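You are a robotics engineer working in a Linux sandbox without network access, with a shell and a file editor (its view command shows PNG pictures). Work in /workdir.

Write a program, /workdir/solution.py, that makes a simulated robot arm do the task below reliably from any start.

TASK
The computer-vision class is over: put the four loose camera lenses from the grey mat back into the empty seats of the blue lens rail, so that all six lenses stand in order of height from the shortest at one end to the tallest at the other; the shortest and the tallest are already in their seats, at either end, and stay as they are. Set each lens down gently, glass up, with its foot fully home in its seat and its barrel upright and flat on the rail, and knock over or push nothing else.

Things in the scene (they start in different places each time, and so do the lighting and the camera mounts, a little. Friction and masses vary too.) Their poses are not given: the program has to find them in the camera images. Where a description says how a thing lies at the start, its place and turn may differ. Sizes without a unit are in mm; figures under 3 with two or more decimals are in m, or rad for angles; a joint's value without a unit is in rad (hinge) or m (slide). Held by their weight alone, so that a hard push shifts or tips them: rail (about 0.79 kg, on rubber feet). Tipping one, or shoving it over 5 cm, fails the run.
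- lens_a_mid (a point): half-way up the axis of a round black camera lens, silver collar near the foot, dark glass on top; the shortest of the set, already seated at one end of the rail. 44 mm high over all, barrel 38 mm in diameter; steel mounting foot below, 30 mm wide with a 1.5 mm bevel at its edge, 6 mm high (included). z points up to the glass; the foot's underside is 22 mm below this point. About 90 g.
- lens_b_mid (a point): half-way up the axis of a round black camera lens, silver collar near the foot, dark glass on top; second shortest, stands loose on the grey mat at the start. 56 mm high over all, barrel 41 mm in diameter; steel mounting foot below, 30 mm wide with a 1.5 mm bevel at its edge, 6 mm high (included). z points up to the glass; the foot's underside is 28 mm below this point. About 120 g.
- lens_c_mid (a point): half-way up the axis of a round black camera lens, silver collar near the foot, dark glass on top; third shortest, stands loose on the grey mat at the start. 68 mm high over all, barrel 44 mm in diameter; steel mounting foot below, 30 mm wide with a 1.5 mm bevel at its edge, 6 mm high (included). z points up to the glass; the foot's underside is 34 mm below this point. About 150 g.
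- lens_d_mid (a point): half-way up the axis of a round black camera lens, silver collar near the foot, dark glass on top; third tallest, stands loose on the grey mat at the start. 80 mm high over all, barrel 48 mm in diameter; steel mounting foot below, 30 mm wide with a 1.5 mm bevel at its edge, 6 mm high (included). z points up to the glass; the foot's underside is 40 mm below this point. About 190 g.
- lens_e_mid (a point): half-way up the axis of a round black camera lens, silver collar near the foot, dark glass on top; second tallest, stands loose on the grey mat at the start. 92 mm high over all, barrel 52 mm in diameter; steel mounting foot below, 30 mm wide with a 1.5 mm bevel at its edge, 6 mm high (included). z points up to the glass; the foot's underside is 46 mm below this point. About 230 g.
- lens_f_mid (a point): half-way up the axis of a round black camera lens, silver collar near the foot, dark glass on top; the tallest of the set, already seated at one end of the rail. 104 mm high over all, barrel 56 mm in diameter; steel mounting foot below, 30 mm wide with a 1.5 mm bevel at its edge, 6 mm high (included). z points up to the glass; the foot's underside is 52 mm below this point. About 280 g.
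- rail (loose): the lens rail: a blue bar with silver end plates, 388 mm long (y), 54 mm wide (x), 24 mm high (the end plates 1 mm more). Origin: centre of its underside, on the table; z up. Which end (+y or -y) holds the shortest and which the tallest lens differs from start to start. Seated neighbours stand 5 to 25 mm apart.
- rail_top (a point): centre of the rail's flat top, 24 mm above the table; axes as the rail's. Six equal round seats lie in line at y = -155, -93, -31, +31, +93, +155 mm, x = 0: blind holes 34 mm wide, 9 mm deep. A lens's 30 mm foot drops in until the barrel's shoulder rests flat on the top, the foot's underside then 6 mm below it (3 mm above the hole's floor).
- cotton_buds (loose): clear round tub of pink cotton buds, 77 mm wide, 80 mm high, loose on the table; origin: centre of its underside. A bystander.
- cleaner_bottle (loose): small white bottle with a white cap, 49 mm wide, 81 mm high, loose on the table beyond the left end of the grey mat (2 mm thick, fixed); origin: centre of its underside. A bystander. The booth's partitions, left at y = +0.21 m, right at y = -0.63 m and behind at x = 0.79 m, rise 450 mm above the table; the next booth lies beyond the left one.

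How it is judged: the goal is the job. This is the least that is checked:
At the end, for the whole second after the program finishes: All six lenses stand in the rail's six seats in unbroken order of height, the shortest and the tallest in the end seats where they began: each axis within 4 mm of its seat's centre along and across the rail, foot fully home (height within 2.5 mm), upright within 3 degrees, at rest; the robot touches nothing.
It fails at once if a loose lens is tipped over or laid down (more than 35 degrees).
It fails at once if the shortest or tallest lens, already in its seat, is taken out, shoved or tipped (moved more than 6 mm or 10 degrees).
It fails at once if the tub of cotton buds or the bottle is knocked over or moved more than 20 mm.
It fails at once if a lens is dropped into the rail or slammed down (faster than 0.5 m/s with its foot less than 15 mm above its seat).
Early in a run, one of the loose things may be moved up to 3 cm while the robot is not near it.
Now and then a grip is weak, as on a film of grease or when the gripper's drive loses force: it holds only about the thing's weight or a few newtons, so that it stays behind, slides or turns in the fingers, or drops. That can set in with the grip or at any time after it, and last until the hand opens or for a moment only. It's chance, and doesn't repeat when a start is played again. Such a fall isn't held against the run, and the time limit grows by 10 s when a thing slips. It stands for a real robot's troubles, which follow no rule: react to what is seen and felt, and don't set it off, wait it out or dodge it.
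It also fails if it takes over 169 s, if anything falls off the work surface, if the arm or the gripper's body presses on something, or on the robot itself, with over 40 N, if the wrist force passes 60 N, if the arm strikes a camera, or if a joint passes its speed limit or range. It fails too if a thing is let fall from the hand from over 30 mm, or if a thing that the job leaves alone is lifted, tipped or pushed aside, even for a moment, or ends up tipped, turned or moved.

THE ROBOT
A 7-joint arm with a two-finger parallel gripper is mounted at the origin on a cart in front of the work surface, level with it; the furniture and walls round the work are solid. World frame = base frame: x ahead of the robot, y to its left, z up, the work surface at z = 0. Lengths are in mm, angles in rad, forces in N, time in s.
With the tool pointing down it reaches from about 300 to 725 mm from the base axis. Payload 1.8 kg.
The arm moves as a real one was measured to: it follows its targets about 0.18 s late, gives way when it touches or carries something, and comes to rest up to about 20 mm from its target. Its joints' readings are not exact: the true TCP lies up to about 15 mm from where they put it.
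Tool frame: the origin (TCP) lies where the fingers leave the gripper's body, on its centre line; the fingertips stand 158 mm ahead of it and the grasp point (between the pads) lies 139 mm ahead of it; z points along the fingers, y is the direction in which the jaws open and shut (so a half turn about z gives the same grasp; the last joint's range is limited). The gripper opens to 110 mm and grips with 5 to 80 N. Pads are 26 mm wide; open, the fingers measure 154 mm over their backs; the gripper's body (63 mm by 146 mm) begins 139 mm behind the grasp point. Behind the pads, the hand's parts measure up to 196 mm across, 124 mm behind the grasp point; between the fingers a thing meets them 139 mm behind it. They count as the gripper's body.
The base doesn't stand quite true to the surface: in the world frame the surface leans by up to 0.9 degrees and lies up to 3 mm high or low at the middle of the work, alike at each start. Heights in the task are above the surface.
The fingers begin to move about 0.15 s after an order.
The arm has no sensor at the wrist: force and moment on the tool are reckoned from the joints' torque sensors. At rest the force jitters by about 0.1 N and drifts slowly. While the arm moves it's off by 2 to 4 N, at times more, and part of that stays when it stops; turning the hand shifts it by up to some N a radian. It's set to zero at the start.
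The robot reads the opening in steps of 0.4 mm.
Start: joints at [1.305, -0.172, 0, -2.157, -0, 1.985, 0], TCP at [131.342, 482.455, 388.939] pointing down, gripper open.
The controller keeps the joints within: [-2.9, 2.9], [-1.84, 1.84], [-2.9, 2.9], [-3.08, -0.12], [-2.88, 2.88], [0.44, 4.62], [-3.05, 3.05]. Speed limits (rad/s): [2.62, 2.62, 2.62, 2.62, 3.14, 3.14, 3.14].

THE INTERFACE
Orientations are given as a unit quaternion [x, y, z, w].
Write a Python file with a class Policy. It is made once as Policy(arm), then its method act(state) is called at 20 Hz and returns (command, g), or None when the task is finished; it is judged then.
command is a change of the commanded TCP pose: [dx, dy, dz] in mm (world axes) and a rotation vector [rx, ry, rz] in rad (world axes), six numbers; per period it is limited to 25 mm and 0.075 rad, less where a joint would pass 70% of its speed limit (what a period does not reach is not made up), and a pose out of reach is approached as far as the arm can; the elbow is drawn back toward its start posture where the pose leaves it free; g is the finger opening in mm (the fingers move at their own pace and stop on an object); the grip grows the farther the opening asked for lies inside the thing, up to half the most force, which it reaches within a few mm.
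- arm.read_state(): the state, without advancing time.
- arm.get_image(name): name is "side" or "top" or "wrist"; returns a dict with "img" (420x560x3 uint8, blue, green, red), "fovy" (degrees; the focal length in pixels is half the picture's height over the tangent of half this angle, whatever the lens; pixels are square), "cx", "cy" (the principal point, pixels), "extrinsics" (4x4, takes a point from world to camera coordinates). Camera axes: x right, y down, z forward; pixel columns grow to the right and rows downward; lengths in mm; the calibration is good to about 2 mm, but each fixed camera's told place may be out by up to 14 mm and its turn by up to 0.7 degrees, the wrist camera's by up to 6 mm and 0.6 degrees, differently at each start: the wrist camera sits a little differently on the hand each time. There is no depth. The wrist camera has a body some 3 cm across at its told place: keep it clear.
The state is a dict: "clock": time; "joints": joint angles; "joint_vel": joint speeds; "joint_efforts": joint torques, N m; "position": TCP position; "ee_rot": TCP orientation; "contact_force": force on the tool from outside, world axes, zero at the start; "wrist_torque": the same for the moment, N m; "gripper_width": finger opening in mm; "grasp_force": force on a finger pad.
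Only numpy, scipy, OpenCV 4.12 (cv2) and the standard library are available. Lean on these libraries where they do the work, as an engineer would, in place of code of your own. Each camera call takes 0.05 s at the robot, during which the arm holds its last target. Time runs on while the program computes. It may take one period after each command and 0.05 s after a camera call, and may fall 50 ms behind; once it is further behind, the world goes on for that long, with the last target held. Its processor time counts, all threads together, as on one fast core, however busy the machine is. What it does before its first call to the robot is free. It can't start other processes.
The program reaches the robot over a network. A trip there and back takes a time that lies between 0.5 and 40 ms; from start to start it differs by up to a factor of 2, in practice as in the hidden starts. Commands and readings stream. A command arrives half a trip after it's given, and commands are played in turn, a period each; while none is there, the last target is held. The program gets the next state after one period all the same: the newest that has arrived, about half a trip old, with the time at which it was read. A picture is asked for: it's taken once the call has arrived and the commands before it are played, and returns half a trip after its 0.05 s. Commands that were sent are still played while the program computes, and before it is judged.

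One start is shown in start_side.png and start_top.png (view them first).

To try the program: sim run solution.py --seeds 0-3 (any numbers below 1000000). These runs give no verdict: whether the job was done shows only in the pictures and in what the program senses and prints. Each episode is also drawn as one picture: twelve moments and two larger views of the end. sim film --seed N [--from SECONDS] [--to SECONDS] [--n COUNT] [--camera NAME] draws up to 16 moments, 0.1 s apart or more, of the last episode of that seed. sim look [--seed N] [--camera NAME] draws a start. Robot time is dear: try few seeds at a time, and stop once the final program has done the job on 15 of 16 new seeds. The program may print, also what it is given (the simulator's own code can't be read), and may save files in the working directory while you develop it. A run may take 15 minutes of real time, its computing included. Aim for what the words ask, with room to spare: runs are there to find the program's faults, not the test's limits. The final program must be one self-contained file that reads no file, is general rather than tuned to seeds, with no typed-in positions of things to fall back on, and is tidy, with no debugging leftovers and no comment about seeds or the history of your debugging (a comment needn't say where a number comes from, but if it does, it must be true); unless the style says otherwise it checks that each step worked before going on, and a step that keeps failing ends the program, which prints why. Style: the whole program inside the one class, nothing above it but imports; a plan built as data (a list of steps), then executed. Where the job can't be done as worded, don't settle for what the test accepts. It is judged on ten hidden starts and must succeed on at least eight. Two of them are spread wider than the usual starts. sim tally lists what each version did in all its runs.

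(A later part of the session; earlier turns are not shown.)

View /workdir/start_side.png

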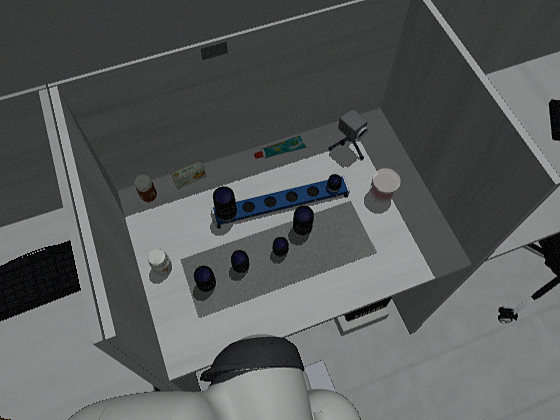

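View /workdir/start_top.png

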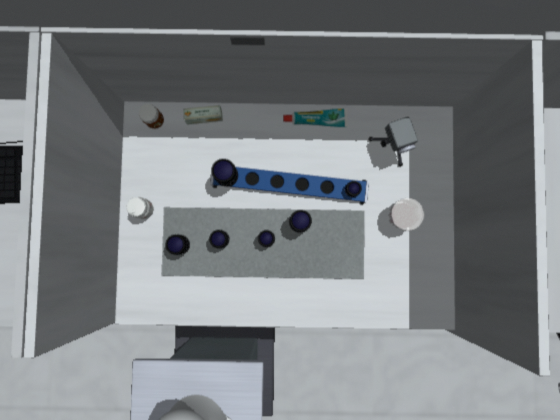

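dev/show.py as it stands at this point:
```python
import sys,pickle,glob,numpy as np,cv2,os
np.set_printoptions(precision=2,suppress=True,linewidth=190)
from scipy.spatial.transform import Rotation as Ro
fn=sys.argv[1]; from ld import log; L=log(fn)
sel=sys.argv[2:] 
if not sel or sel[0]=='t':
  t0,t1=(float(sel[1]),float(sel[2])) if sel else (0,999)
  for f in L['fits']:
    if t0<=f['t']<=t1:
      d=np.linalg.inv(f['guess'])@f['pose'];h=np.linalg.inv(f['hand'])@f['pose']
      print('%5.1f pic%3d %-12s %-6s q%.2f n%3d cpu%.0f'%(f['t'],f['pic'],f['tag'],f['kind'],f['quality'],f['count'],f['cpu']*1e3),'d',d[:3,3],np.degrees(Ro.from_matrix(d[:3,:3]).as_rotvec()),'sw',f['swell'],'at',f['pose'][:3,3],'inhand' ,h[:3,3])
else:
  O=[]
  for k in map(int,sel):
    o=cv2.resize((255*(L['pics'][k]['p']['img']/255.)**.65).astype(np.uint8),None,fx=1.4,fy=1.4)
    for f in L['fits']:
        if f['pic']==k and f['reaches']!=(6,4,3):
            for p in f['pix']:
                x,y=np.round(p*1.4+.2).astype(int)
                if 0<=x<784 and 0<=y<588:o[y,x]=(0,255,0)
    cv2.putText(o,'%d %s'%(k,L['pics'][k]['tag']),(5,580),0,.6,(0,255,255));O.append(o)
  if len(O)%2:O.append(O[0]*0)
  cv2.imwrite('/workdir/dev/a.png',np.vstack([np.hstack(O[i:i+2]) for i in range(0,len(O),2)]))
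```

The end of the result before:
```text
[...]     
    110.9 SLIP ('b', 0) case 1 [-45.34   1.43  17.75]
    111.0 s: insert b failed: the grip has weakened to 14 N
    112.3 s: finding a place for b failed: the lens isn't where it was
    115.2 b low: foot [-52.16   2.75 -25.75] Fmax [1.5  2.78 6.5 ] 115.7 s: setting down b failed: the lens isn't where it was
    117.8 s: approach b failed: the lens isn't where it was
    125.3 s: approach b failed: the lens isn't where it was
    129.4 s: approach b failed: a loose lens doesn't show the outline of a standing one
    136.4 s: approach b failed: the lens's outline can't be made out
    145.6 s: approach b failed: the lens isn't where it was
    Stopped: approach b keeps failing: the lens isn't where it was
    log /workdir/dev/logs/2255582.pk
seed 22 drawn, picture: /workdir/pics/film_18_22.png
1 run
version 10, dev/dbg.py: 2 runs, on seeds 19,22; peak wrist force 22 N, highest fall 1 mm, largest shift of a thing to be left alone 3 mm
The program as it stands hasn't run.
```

```bash
cd /workdir && sim film --seed 19 --from 95 --to 135 --n 16 --camera wrist; sim film --seed 22 --from 110.6 --to 117 --n 16 --camera wrist;  python3 dev/show.py 2251476 t 95 126 | cut -c1-200 | awk '{k=$2; if(k!=p){c=0;p=k} if(c++<2)print}' | head -90
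```

```text
picture: /workdir/pics/part_2_19.png
picture: /workdir/pics/part_3_22.png
 95.1 pic157 insert b     barrel q0.92 n 92 cpu28 d [-0.77 -0.26 -1.3 ] [-0.31  0.22  0.  ] sw [-0.5 -0. ] at [ 571.98 -315.67   33.48] inhand [ -0.61   0.98 -50.59]
 95.4 pic158 insert b     barrel q0.78 n 97 cpu32 d [ -0.49  -0.57 -14.  ] [-0.36 -0.24 -0.  ] sw [-0.44 -0.03] at [ 584.32 -318.33   22.31] inhand [ -0.35   0.95 -63.3 ]
 95.7 pic159 insert b     barrel q0.82 n 96 cpu20 d [  0.34   0.07 -13.87] [-0.06 -0.86 -0.  ] sw [ 0.03 -0.04] at [ 586.84 -319.84   22.84] inhand [  0.48   1.58 -63.16]
 95.7 pic160 find_footing b glass  q0.97 n 72 cpu16 d [ -7.26   1.87 -18.04] [-0.01 -0.    0.  ] sw [-0.] at [ 586.91 -317.94   19.13] inhand [ -1.78   1.96 -67.29]
 95.7 pic160 find_footing b barrel q0.81 n 96 cpu28 d [ 1.01 -0.76  0.96] [-0.76 -0.7  -0.  ] sw [ 0.02 -0.01] at [ 586.   -318.83   20.08] inhand [ -0.77   1.19 -66.35]
 96.1 pic161 find_footing b glass  q0.96 n 72 cpu16 d [-1.68  0.5  -1.38] [-0.01 -0.   -0.  ] sw [-0.] at [ 586.15 -318.37   19.68] inhand [ -1.62   1.66 -67.71]
 96.1 pic161 find_footing b barrel q0.80 n 97 cpu20 d [ 0.38 -0.7   0.56] [-0.74 -0.19 -0.  ] sw [-0.12 -0.  ] at [ 585.4  -318.65   20.23] inhand [ -1.24   0.95 -67.17]
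 97.8 pic162 find_footing b/low glass  q0.82 n 72 cpu28 d [-1.67  1.91 -2.34] [-0.01  0.   -0.  ] sw [-0.] at [ 594.01 -315.63   12.24] inhand [ -5.25   6.23 -68.87]
 97.8 pic162 find_footing b/low barrel q0.66 n122 cpu40 d [ 1.47 -3.48  3.14] [-3.34 -0.22  0.  ] sw [-0.15 -0.  ] at [ 590.31 -316.6    15.33] inhand [ -3.77   2.7  -65.79]
 98.4 pic163 grip b       glass  q0.72 n 72 cpu24 d [-2.37  2.35 -4.22] [-0.01  0.   -0.  ] sw [-0.] at [ 593.93 -316.46   14.5 ] inhand [ -4.41   6.27 -66.62]
 98.4 pic163 grip b       barrel q0.60 n121 cpu40 d [ 0.56 -1.53 -0.44] [-1.59 -0.62  0.  ] sw [-0.43 -0.  ] at [ 592.34 -316.8    14.04] inhand [ -3.85   4.74 -67.08]
101.6 pic164 grip b       glass  q0.82 n 72 cpu28 d [-3.07  2.4  -6.65] [-0.01 -0.   -0.  ] sw [-0.] at [ 596.13 -314.8    10.96] inhand [ -3.45   3.71 -58.24]
101.6 pic164 grip b       barrel q0.82 n121 cpu32 d [ 1.68 -5.11  4.18] [-4.87 -0.37 -0.  ] sw [ 0.81 -0.02] at [ 590.77 -315.75   15.06] inhand [ -1.76  -1.4  -54.06]
101.8 pic165 carry b      barrel q0.80 n121 cpu28 d [ 0.88 -0.6   0.49] [-0.55 -0.72 -0.  ] sw [ 0.22 -0.01] at [ 589.98 -316.48   15.65] inhand [ -0.88  -1.96 -53.51]
102.1 pic166 carry b      barrel q0.88 n 98 cpu20 d [ 1.89 -1.17  0.17] [-0.15 -1.22  0.  ] sw [ 0.15 -0.  ] at [ 587.4  -316.3    18.54] inhand [  0.13  -2.55 -53.78]
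102.5 pic167 carry b      barrel q0.92 n 97 cpu20 d [ 2.12 -1.26  0.87] [ 0.14 -0.95  0.  ] sw [0.09 0.  ] at [ 588.09 -315.85   29.87] inhand [  0.35  -2.58 -53.07]
102.7 pic168 carry b      barrel q0.85 n 97 cpu16 d [ 2.09 -1.43  0.44] [-0.11 -1.13 -0.  ] sw [-0.28  0.  ] at [ 574.   -315.22   28.15] inhand [  0.33  -2.78 -53.49]
103.0 pic169 carry b      barrel q0.93 n 97 cpu16 d [ 2.19 -1.11  0.1 ] [ 0.19 -1.36 -0.  ] sw [0.08 0.  ] at [ 552.39 -314.74   29.57] inhand [  0.43  -2.49 -53.85]
103.3 pic170 carry b      barrel q0.92 n 97 cpu24 d [ 2.37 -1.04  0.43] [ 0.29 -1.36 -0.  ] sw [0.01 0.  ] at [ 538.9  -310.88   31.91] inhand [  0.61  -2.39 -53.53]
103.6 pic171 carry b      barrel q0.98 n 98 cpu24 d [ 2.54 -1.18  0.93] [ 0.16 -1.36 -0.  ] sw [-0.04  0.  ] at [ 531.35 -300.56   29.93] inhand [  0.77  -2.49 -53.02]
104.1 pic172 insert b     barrel q0.96 n 98 cpu24 d [ 2.31 -1.04  0.19] [ 0.17 -1.37 -0.  ] sw [0.03 0.  ] at [ 521.99 -287.2    33.09] inhand [  0.54  -2.41 -53.77]
104.1 pic172 insert b     rim    q0.79 n 62 cpu32 d [-2.15 -0.28  0.94] [ 0.   -0.01 -0.04] sw [ 0.01  0.33 -0.04] at [ 604.72 -227.67   24.89] inhand [-70.09  70.94 -63.03]
104.3 pic173 insert b     barrel q0.99 n 97 cpu24 d [ 0.81 -0.2   0.87] [-0.03 -0.57 -0.  ] sw [-0.26  0.  ] at [ 521.97 -287.79   33.93] inhand [  1.32  -2.54 -52.86]
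104.6 pic174 insert b     barrel q0.97 n 96 cpu16 d [ 0.97 -0.27  1.5 ] [ 0.08 -0.54 -0.  ] sw [-0.25  0.  ] at [ 527.95 -292.86   36.22] inhand [  1.46  -2.55 -52.22]
104.9 pic175 insert b     barrel q0.97 n 96 cpu16 d [ 0.84 -0.17  0.7 ] [ 0.06 -0.78 -0.  ] sw [-0.24  0.  ] at [ 532.43 -306.47   34.53] inhand [  1.36  -2.53 -53.03]
105.2 pic176 insert b     barrel q0.91 n 97 cpu20 d [ 1.06 -0.28  1.68] [-0.05 -0.45 -0.  ] sw [-0.22  0.  ] at [ 539.14 -312.34   36.04] inhand [  1.55  -2.55 -52.04]
105.5 pic177 insert b     barrel q0.91 n 97 cpu16 d [ 0.55 -0.21  0.33] [-0.07 -0.62 -0.  ] sw [-0.33 -0.  ] at [ 545.52 -313.84   35.78] inhand [  1.09  -2.59 -53.4 ]
105.8 pic178 insert b     barrel q0.84 n 98 cpu24 d [ 0.64 -0.39  0.97] [-0.26 -0.27  0.  ] sw [-0.44  0.  ] at [ 556.01 -315.69   36.03] inhand [  1.15  -2.72 -52.75]
106.0 pic179 insert b     barrel q0.88 n 97 cpu16 d [ 0.23 -0.59  0.43] [-0.38 -0.11  0.  ] sw [-0.35  0.  ] at [ 570.87 -316.11   35.8 ] inhand [  0.76  -2.97 -53.28]
106.3 pic180 insert b     barrel q0.89 n 97 cpu24 d [-0.1  -0.24 -0.14] [-0.12 -0.13 -0.  ] sw [ 0.03 -0.01] at [ 583.33 -318.06   35.23] inhand [  0.45  -2.66 -53.89]
107.0 pic181 insert b     barrel q0.93 n 97 cpu12 d [ 0.03 -0.43 -0.07] [-0.21 -0.23 -0.  ] sw [-0.01 -0.01] at [ 590.86 -320.03   36.28] inhand [  0.57  -2.85 -53.8 ]
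109.3 pic182 insert b/low barrel q0.94 n 97 cpu24 d [ 0.2  -0.25  0.16] [-0.11 -0.38 -0.  ] sw [ 0.17 -0.01] at [ 591.98 -319.3    18.46] inhand [  0.74  -2.65 -53.58]
109.8 pic183 release b    glass  q0.53 n 72 cpu44 d [-10.67   7.75 -21.52] [-0.01 -0.01  0.  ] sw [-0.01] at [ 604.92 -306.34   -3.16] inhand [-13.23   5.95 -76.81]
109.8 pic183 release b    barrel q0.60 n122 cpu52 d [ 8.81 -5.33 13.59] [-2.31 -1.67  0.  ] sw [ 1.12 -0.01] at [ 598.22 -314.32   10.34] inhand [ -4.82   1.83 -62.55]
112.5 pic184 approach b   rim    q1.00 n 24 cpu24 d [ 0.94 -0.01 -1.17] [ 0.01  0.   -0.38] sw [ 0.   -1.   -0.28] at [ 605.67 -227.81   23.73] inhand [ -90.5    12.31 -145.79]
112.5 pic184 approach b   glass  q0.86 n 72 cpu28 d [-1.86  3.18 -6.51] [-0.  0.  0.] sw [-0.] at [ 599.9  -312.07    4.5 ] inhand [  -6.26    6.78 -165.18]
114.6 pic185 grip b       glass  q0.64 n 72 cpu28 d [-3.7   1.46 -7.29] [-0.01 -0.    0.  ] sw [-0.] at [ 599.72 -310.47    4.99] inhand [ -4.13   1.81 -59.3 ]
114.6 pic185 grip b       barrel q0.61 n121 cpu52 d [ 2.53 -2.78  5.45] [-2.54 -0.18 -0.  ] sw [ 0.85 -0.01] at [ 596.86 -312.99   10.4 ] inhand [ -1.6   -0.98 -53.85]
116.9 pic186 grip b       glass  q0.88 n 72 cpu12 d [-2.77  1.43 -3.91] [-0.01 -0.01 -0.  ] sw [-0.] at [ 597.82 -313.15   10.59] inhand [ -1.25   2.59 -56.06]
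116.9 pic186 grip b       barrel q0.86 n 93 cpu16 d [ 3.71 -1.85  3.73] [-1.67 -2.44 -0.  ] sw [ 0.73 -0.02] at [ 595.9  -316.86   14.29] inhand [  2.45   0.71 -52.33]
117.2 pic187 carry b      barrel q0.85 n 94 cpu24 d [ 1.18 -0.49  1.43] [-0.44 -0.62  0.  ] sw [ 0.12 -0.  ] at [ 595.47 -318.     15.82] inhand [  3.57   0.26 -50.83]
117.4 pic188 carry b      barrel q0.86 n 94 cpu24 d [ 1.69 -0.77  0.36] [-0.25 -1.49 -0.  ] sw [ 0.27 -0.01] at [ 596.93 -317.49   17.01] inhand [  4.12  -0.04 -51.88]
117.8 pic189 carry b      barrel q0.94 n 94 cpu28 d [ 1.94 -0.83  1.69] [-0.36 -1.11  0.  ] sw [ 0.21 -0.  ] at [ 596.95 -317.41   36.88] inhand [  4.31  -0.08 -50.54]
118.1 pic190 carry b      barrel q0.87 n 94 cpu24 d [ 1.58 -1.03  1.37] [-0.36 -1.03 -0.  ] sw [ 0.15 -0.  ] at [ 583.34 -317.4    30.58] inhand [  3.97  -0.29 -50.87]
118.3 pic191 carry b      barrel q0.85 n 95 cpu30 d [ 1.7  -0.76  0.41] [-0.29 -1.47  0.  ] sw [ 0.3  -0.01] at [ 561.08 -316.09   34.28] inhand [  4.13  -0.03 -51.83]
118.7 pic192 carry b      barrel q0.94 n 94 cpu24 d [ 1.8  -0.87  0.51] [-0.48 -1.61 -0.  ] sw [ 0.29 -0.01] at [ 541.06 -312.2    33.9 ] inhand [  4.23  -0.14 -51.72]
119.0 pic193 carry b      barrel q0.91 n 94 cpu28 d [ 2.37 -1.    2.43] [-0.38 -1.34 -0.  ] sw [ 0.02 -0.  ] at [ 533.17 -302.08   35.  ] inhand [  4.71  -0.23 -49.77]
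119.4 pic194 insert b     barrel q0.92 n 93 cpu28 d [ 2.24 -0.93  1.89] [-0.36 -1.46 -0.  ] sw [ 0.2 -0. ] at [ 523.13 -287.87   37.55] inhand [  4.61  -0.17 -50.33]
119.4 pic194 insert b     rim    q0.85 n 62 cpu28 d [-1.52  0.16  0.8 ] [-0.   -0.01  0.1 ] sw [ 0.01  0.31 -0.12] at [ 605.2  -227.58   25.69] inhand [-66.69  72.33 -63.4 ]
119.7 pic195 insert b     barrel q0.95 n 94 cpu24 d [ 0.94 -0.37  0.42] [-0.37 -0.88 -0.  ] sw [-0.07 -0.  ] at [ 521.59 -288.18   36.26] inhand [  5.51  -0.53 -49.83]
120.0 pic196 insert b     barrel q0.93 n 94 cpu20 d [ 1.05 -0.26  0.22] [-0.31 -1.02 -0.  ] sw [-0.25 -0.  ] at [ 525.89 -292.46   39.27] inhand [  5.64  -0.43 -50.03]
120.2 pic197 insert b     barrel q0.94 n 94 cpu20 d [ 0.78 -0.41  0.49] [-0.39 -0.63 -0.  ] sw [-0.12 -0.  ] at [ 532.08 -305.49   37.14] inhand [  5.35  -0.57 -49.77]
120.7 pic198 insert b     barrel q0.91 n 94 cpu24 d [ 0.53 -0.35 -0.06] [-0.46 -0.73 -0.  ] sw [-0.08 -0.01] at [ 541.73 -313.78   35.8 ] inhand [  5.14  -0.52 -50.33]
120.9 pic199 insert b     barrel q0.95 n 93 cpu20 d [ 0.43 -0.12 -0.17] [-0.12 -0.51 -0.  ] sw [ 0.06 -0.01] at [ 547.01 -312.6    36.42] inhand [  5.05  -0.3  -50.47]
121.2 pic200 insert b     barrel q0.85 n 94 cpu24 d [ 0.06 -0.39 -0.48] [-0.42 -0.33 -0.  ] sw [-0.19 -0.01] at [ 557.3  -315.63   36.3 ] inhand [  4.7   -0.58 -50.79]
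121.5 pic201 insert b     barrel q0.88 n 95 cpu28 d [ 0.44 -0.44  0.17] [-0.45 -0.38  0.  ] sw [-0.17 -0.  ] at [ 572.64 -315.63   36.57] inhand [  5.04  -0.6  -50.11]
121.7 pic202 insert b     barrel q0.92 n 95 cpu20 d [ 0.24 -0.29 -0.06] [-0.36 -0.22  0.  ] sw [-0.03 -0.01] at [ 584.   -318.84   36.75] inhand [  4.85  -0.46 -50.36]
122.5 pic203 insert b     barrel q0.95 n 93 cpu20 d [ 0.49 -0.26  0.08] [-0.28 -0.34 -0.  ] sw [-0.23 -0.  ] at [ 592.25 -319.88   37.46] inhand [  5.1   -0.43 -50.21]
124.6 pic204 insert b/low barrel q0.96 n 94 cpu16 d [ 0.35 -0.18 -0.71] [-0.39 -0.74 -0.  ] sw [ 0.   -0.01] at [ 592.41 -319.62   18.68] inhand [  5.    -0.38 -51.  ]
125.1 pic205 release b    glass  q0.42 n 72 cpu32 d [-25.    10.07 -45.35] [-0.01 -0.01 -0.  ] sw [-0.01] at [ 611.24 -290.97  -25.82] inhand [-22.59  12.02 -98.34]
125.1 pic205 release b    barrel q0.41 n120 cpu28 d [ 7.16  0.48 11.6 ] [ 0.75 -1.   -0.  ] sw [ 1.15 -0.  ] at [ 610.54 -298.12  -14.22] inhand [-16.27  12.88 -86.28]
```

View /workdir/pics/part_2_19.png

View /workdir/pics/part_3_22.png

```bash
cd /workdir && python3 dev/show.py 2251476 163 183 205 185; cat dev/ld.py dev/show.py
```

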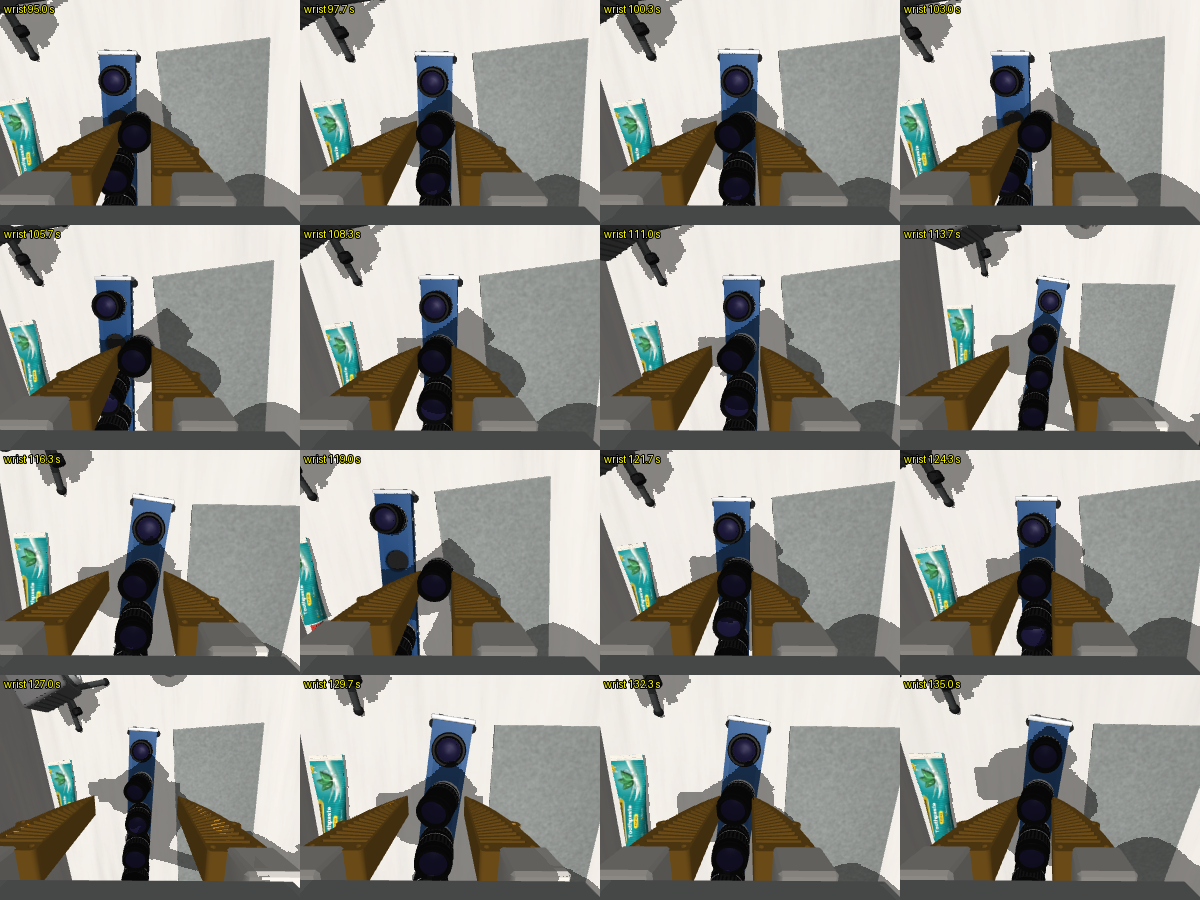

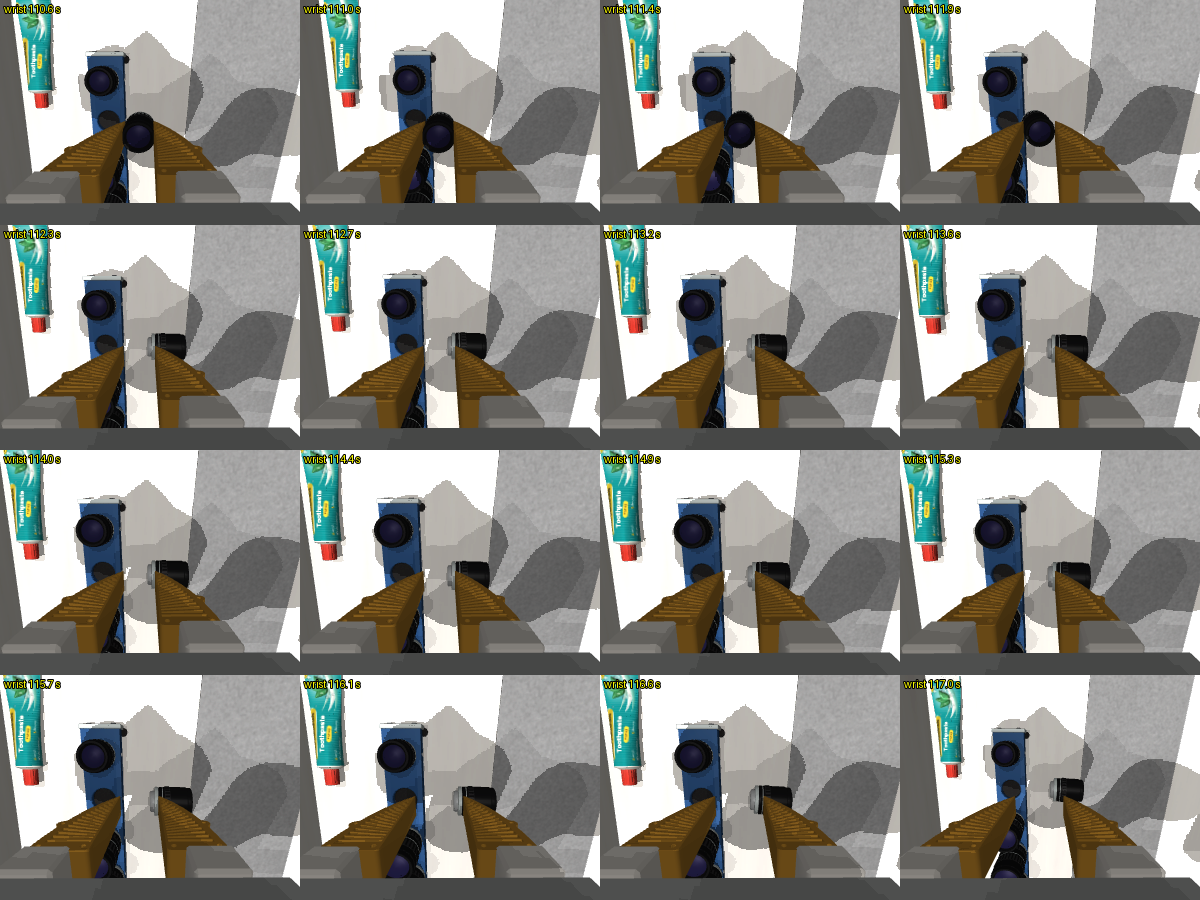

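```text
import sys,pickle,numpy as np,cv2,time,glob
sys.path.insert(0,'/workdir');from solution import Policy as P
from scipy.spatial.transform import Rotation as Ro
np.set_printoptions(precision=2,suppress=True,linewidth=220)
def log(n):
    L=pickle.load(open('/workdir/dev/logs/%s.pk'%n,'rb'))
    for k,x in enumerate(L['pics']):
        if k%60==0: I=np.load('/workdir/dev/imgs/%s_%d.npy'%(n,k//60),mmap_mode='r')
        x['p']['img']=I[k%60]
    return L
class Q(P):
    n=0
    def _fit(s,*a):
        s.last=super()._fit(*a);s.n+=1;return s.last
def load(L,k,**kw):
    import copy
    p=Q(None);p.__dict__.update(copy.deepcopy(L['pics'][k]['snap']));p.__dict__.update(kw);return p,p._view(L['pics'][k]['p'])
import sys,pickle,glob,numpy as np,cv2,os
np.set_printoptions(precision=2,suppress=True,linewidth=190)
from scipy.spatial.transform import Rotation as Ro
fn=sys.argv[1]; from ld import log; L=log(fn)
sel=sys.argv[2:] 
if not sel or sel[0]=='t':
  t0,t1=(float(sel[1]),float(sel[2])) if sel else (0,999)
  for f in L['fits']:
    if t0<=f['t']<=t1:
      d=np.linalg.inv(f['guess'])@f['pose'];h=np.linalg.inv(f['hand'])@f['pose']
      print('%5.1f pic%3d %-12s %-6s q%.2f n%3d cpu%.0f'%(f['t'],f['pic'],f['tag'],f['kind'],f['quality'],f['count'],f['cpu']*1e3),'d',d[:3,3],np.degrees(Ro.from_matrix(d[:3,:3]).as_rotvec()),'sw',f['swell'],'at',f['pose'][:3,3],'inhand' ,h[:3,3])
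else:
  O=[]
  for k in map(int,sel):
    o=cv2.resize((255*(L['pics'][k]['p']['img']/255.)**.65).astype(np.uint8),None,fx=1.4,fy=1.4)
    for f in L['fits']:
        if f['pic']==k and f['reaches']!=(6,4,3):
            for p in f['pix']:
                x,y=np.round(p*1.4+.2).astype(int)
                if 0<=x<784 and 0<=y<588:o[y,x]=(0,255,0)
    cv2.putText(o,'%d %s'%(k,L['pics'][k]['tag']),(5,580),0,.6,(0,255,255));O.append(o)
  if len(O)%2:O.append(O[0]*0)
  cv2.imwrite('/workdir/dev/a.png',np.vstack([np.hstack(O[i:i+2]) for i in range(0,len(O),2)]))
```

View /workdir/dev/a.png

```bash
cd /workdir/dev && cat > t9.py <<'E'
from ld import *
L=log(2251476)
def d(p,v,f):
    h=np.linalg.inv(v['hand'])@f['pose'];return 'q%.2f'%f['quality'],h[:3,3].round(1),(h[:2,2]*57).round(1),f['swell'].round(1)
for k in (150,155,163,164,172,181,183,184,185,186,194,203,205):
    p,v=load(L,k)
    g=[f for f in L['fits'] if f['pic']==k and f['kind']=='barrel'][0]
    print(k,L['pics'][k]['tag'],*d(p,v,g),'w',p.state['gripper_width'])
    f=p._fit_lens(v,'b',g['pose'],(10,10,8,6,6),(7,3,2));print('     loose',*d(p,v,f))
    f=p._fit_lens(v,'b',f['pose'],(10,10,8,6,6),(7,3,2));print('     loose',*d(p,v,f))
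E
python3 t9.py
```

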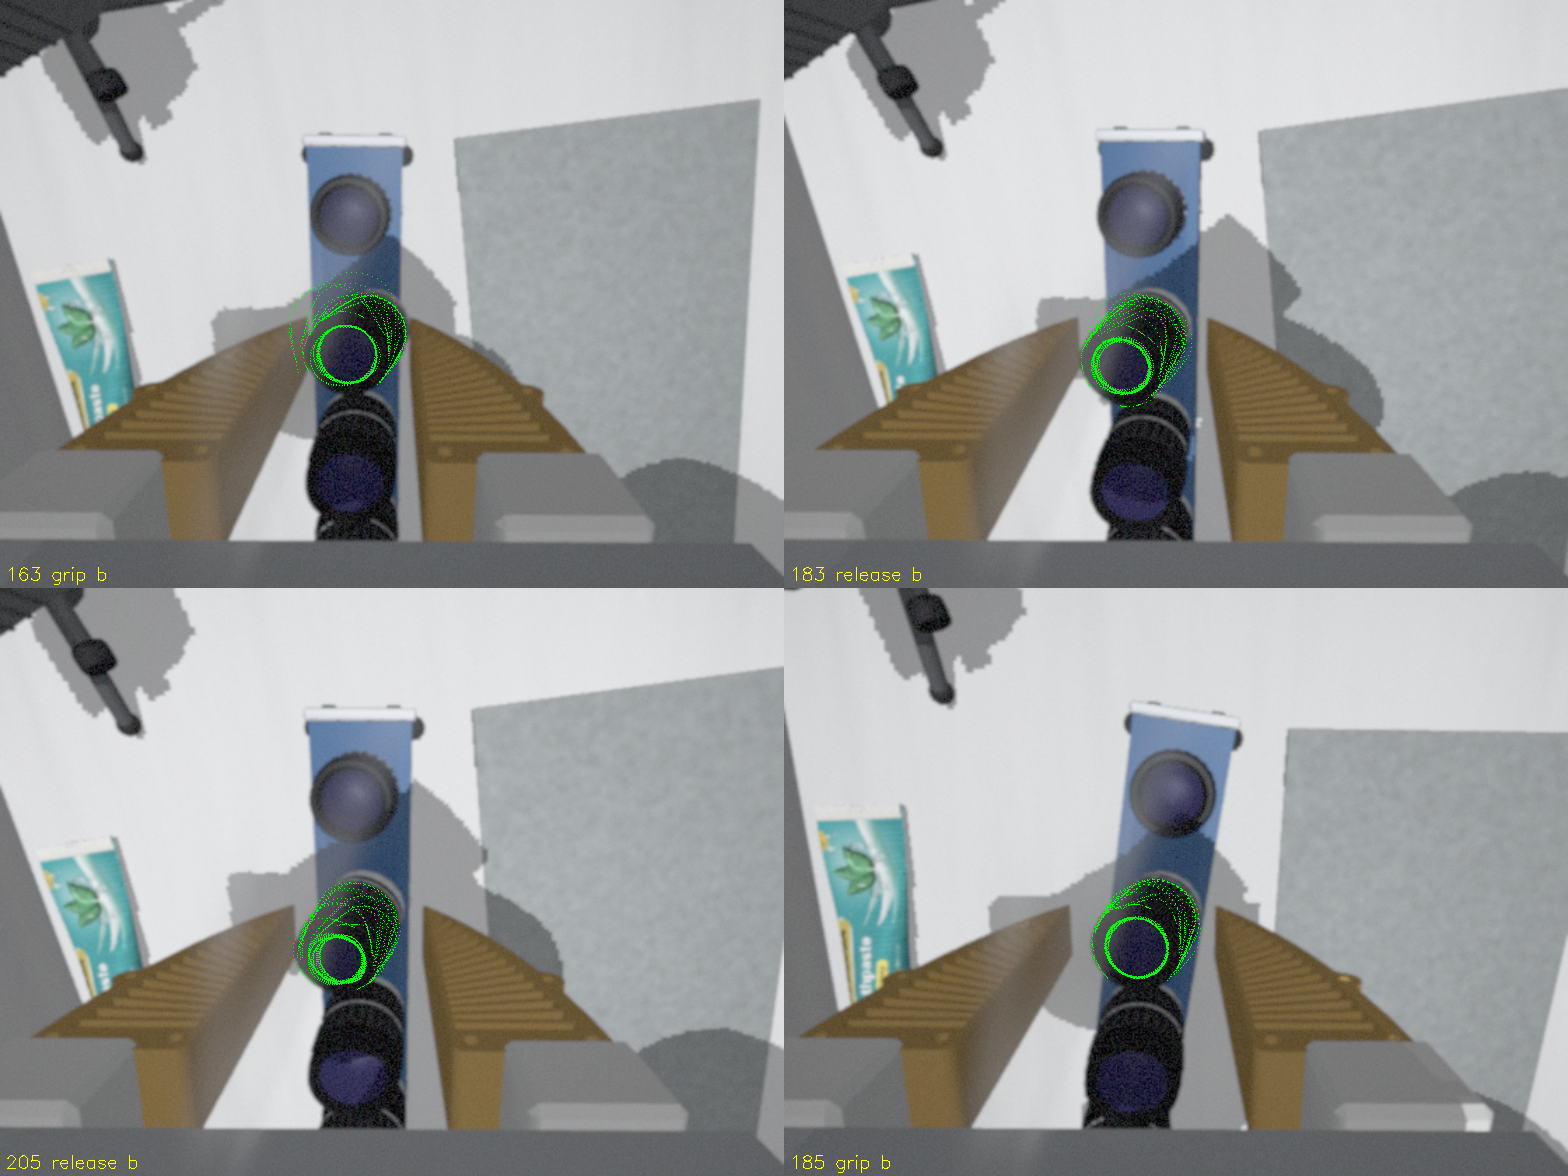

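```text
150 insert b q0.99 [  0.2   1.2 -49.3] [ 0.1 -1.2] [-0.2 -0. ] w 38.178000000000004
     loose q0.98 [  0.4   1.7 -49.3] [-0.1 -1.8] [-0.4 -0. ]
     loose q0.98 [  0.3   1.7 -49.4] [-0.1 -1.8] [-0.4 -0. ]
155 insert b q0.97 [  0.8   0.9 -48.3] [-0.2 -1.1] [-0. -0.] w 38.178000000000004
     loose q0.96 [  1.2   0.5 -48.2] [-0.5 -0.6] [-0.3 -0. ]
     loose q0.96 [  1.2   0.5 -48.1] [-0.6 -0.6] [-0.3 -0. ]
163 grip b q0.60 [ -3.9   4.7 -67.1] [-0.4  0.8] [-0.4 -0. ] w 49.896
     loose q0.88 [ -4.2  -6.8 -62.2] [ 1.3 12.5] [-0. -0.]
     loose q0.89 [ -3.9  -6.7 -62. ] [ 1.2 12.4] [ 0. -0.]
164 grip b q0.82 [ -1.8  -1.4 -54.1] [-0.3  4.9] [ 0.8 -0. ] w 41.958000000000006
     loose q0.88 [ -0.2  -4.8 -51.9] [-1.3  8.6] [ 0.2 -0. ]
     loose q0.84 [ -0.   -5.  -51.7] [-1.4  8.8] [ 0.1 -0. ]
172 insert b q0.96 [  0.5  -2.4 -53.8] [-1.7  4.7] [0. 0.] w 40.068
     loose q0.97 [  1.4  -2.5 -53.4] [-2.5  4.8] [-0.3 -0. ]
     loose q0.97 [  1.4  -2.5 -53.4] [-2.6  4.8] [-0.3 -0. ]
181 insert b q0.93 [  0.6  -2.8 -53.8] [-1.9  4.9] [-0. -0.] w 40.068
     loose q0.90 [  0.7  -3.3 -53.4] [-1.9  5.5] [-0. -0.]
     loose q0.89 [  0.7  -3.3 -53.4] [-1.9  5.5] [-0. -0.]
183 release b q0.60 [ -4.8   1.8 -62.6] [-3.4  7.1] [ 1.1 -0. ] w 62.748
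     loose q0.87 [ -1.4  -4.3 -59.1] [-7.1 14.6] [ 0.7 -0. ]
     loose q0.85 [ -1.6  -4.6 -59.1] [-6.9 15. ] [ 0.7 -0. ]
184 approach b q0.71 [  -4.3    5.5 -161.9] [-0.8  0.4] [ 0.2 -0. ] w 109.99800000000002
     loose q0.86 [   0.4   -4.5 -156.3] [-4.5 10.8] [0.2 0. ]
     loose q0.86 [   0.6   -4.9 -155.5] [-4.6 11.3] [ 0.1 -0. ]
185 grip b q0.61 [ -1.6  -1.  -53.8] [-0.3  2.4] [ 0.9 -0. ] w 71.06400000000001
     loose q0.88 [  3.1  -8.8 -48.4] [-3.6 10.8] [ 0.4 -0. ]
     loose q0.85 [  3.4  -8.9 -48.1] [-3.7 10.9] [ 0.3 -0. ]
186 grip b q0.86 [  2.5   0.7 -52.3] [-2.5  1.3] [ 0.7 -0. ] w 40.068
     loose q0.87 [  4.6  -1.8 -50.1] [-4.1  3.8] [-0.1 -0. ]
     loose q0.86 [  4.7  -1.9 -49.9] [-4.2  3.9] [-0.1 -0. ]
194 insert b q0.92 [  4.6  -0.2 -50.3] [-4.   1.7] [ 0.2 -0. ] w 39.312
     loose q0.95 [  6.4  -1.  -49. ] [-5.4  2.4] [-0.3 -0. ]
     loose q0.95 [  6.1  -0.9 -49.1] [-5.2  2.4] [-0.3 -0. ]
203 insert b q0.95 [  5.1  -0.4 -50.2] [-4.3  1.9] [-0.2 -0. ] w 39.312
     loose q0.94 [  5.4  -1.5 -49.7] [-4.5  3.1] [-0.4  0. ]
     loose q0.94 [  5.4  -1.5 -49.7] [-4.5  3.1] [-0.4  0. ]
205 release b q0.41 [-16.3  12.9 -86.3] [-5.  1.] [ 1.1 -0. ] w 62.748
     loose q0.49 [  0.1   5.  -72.2] [-16.8   7.3] [-0.2  0. ]
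     loose q0.70 [  2.4  -1.6 -61.6] [-15.1  12.7] [ 1.1 -0. ]
```

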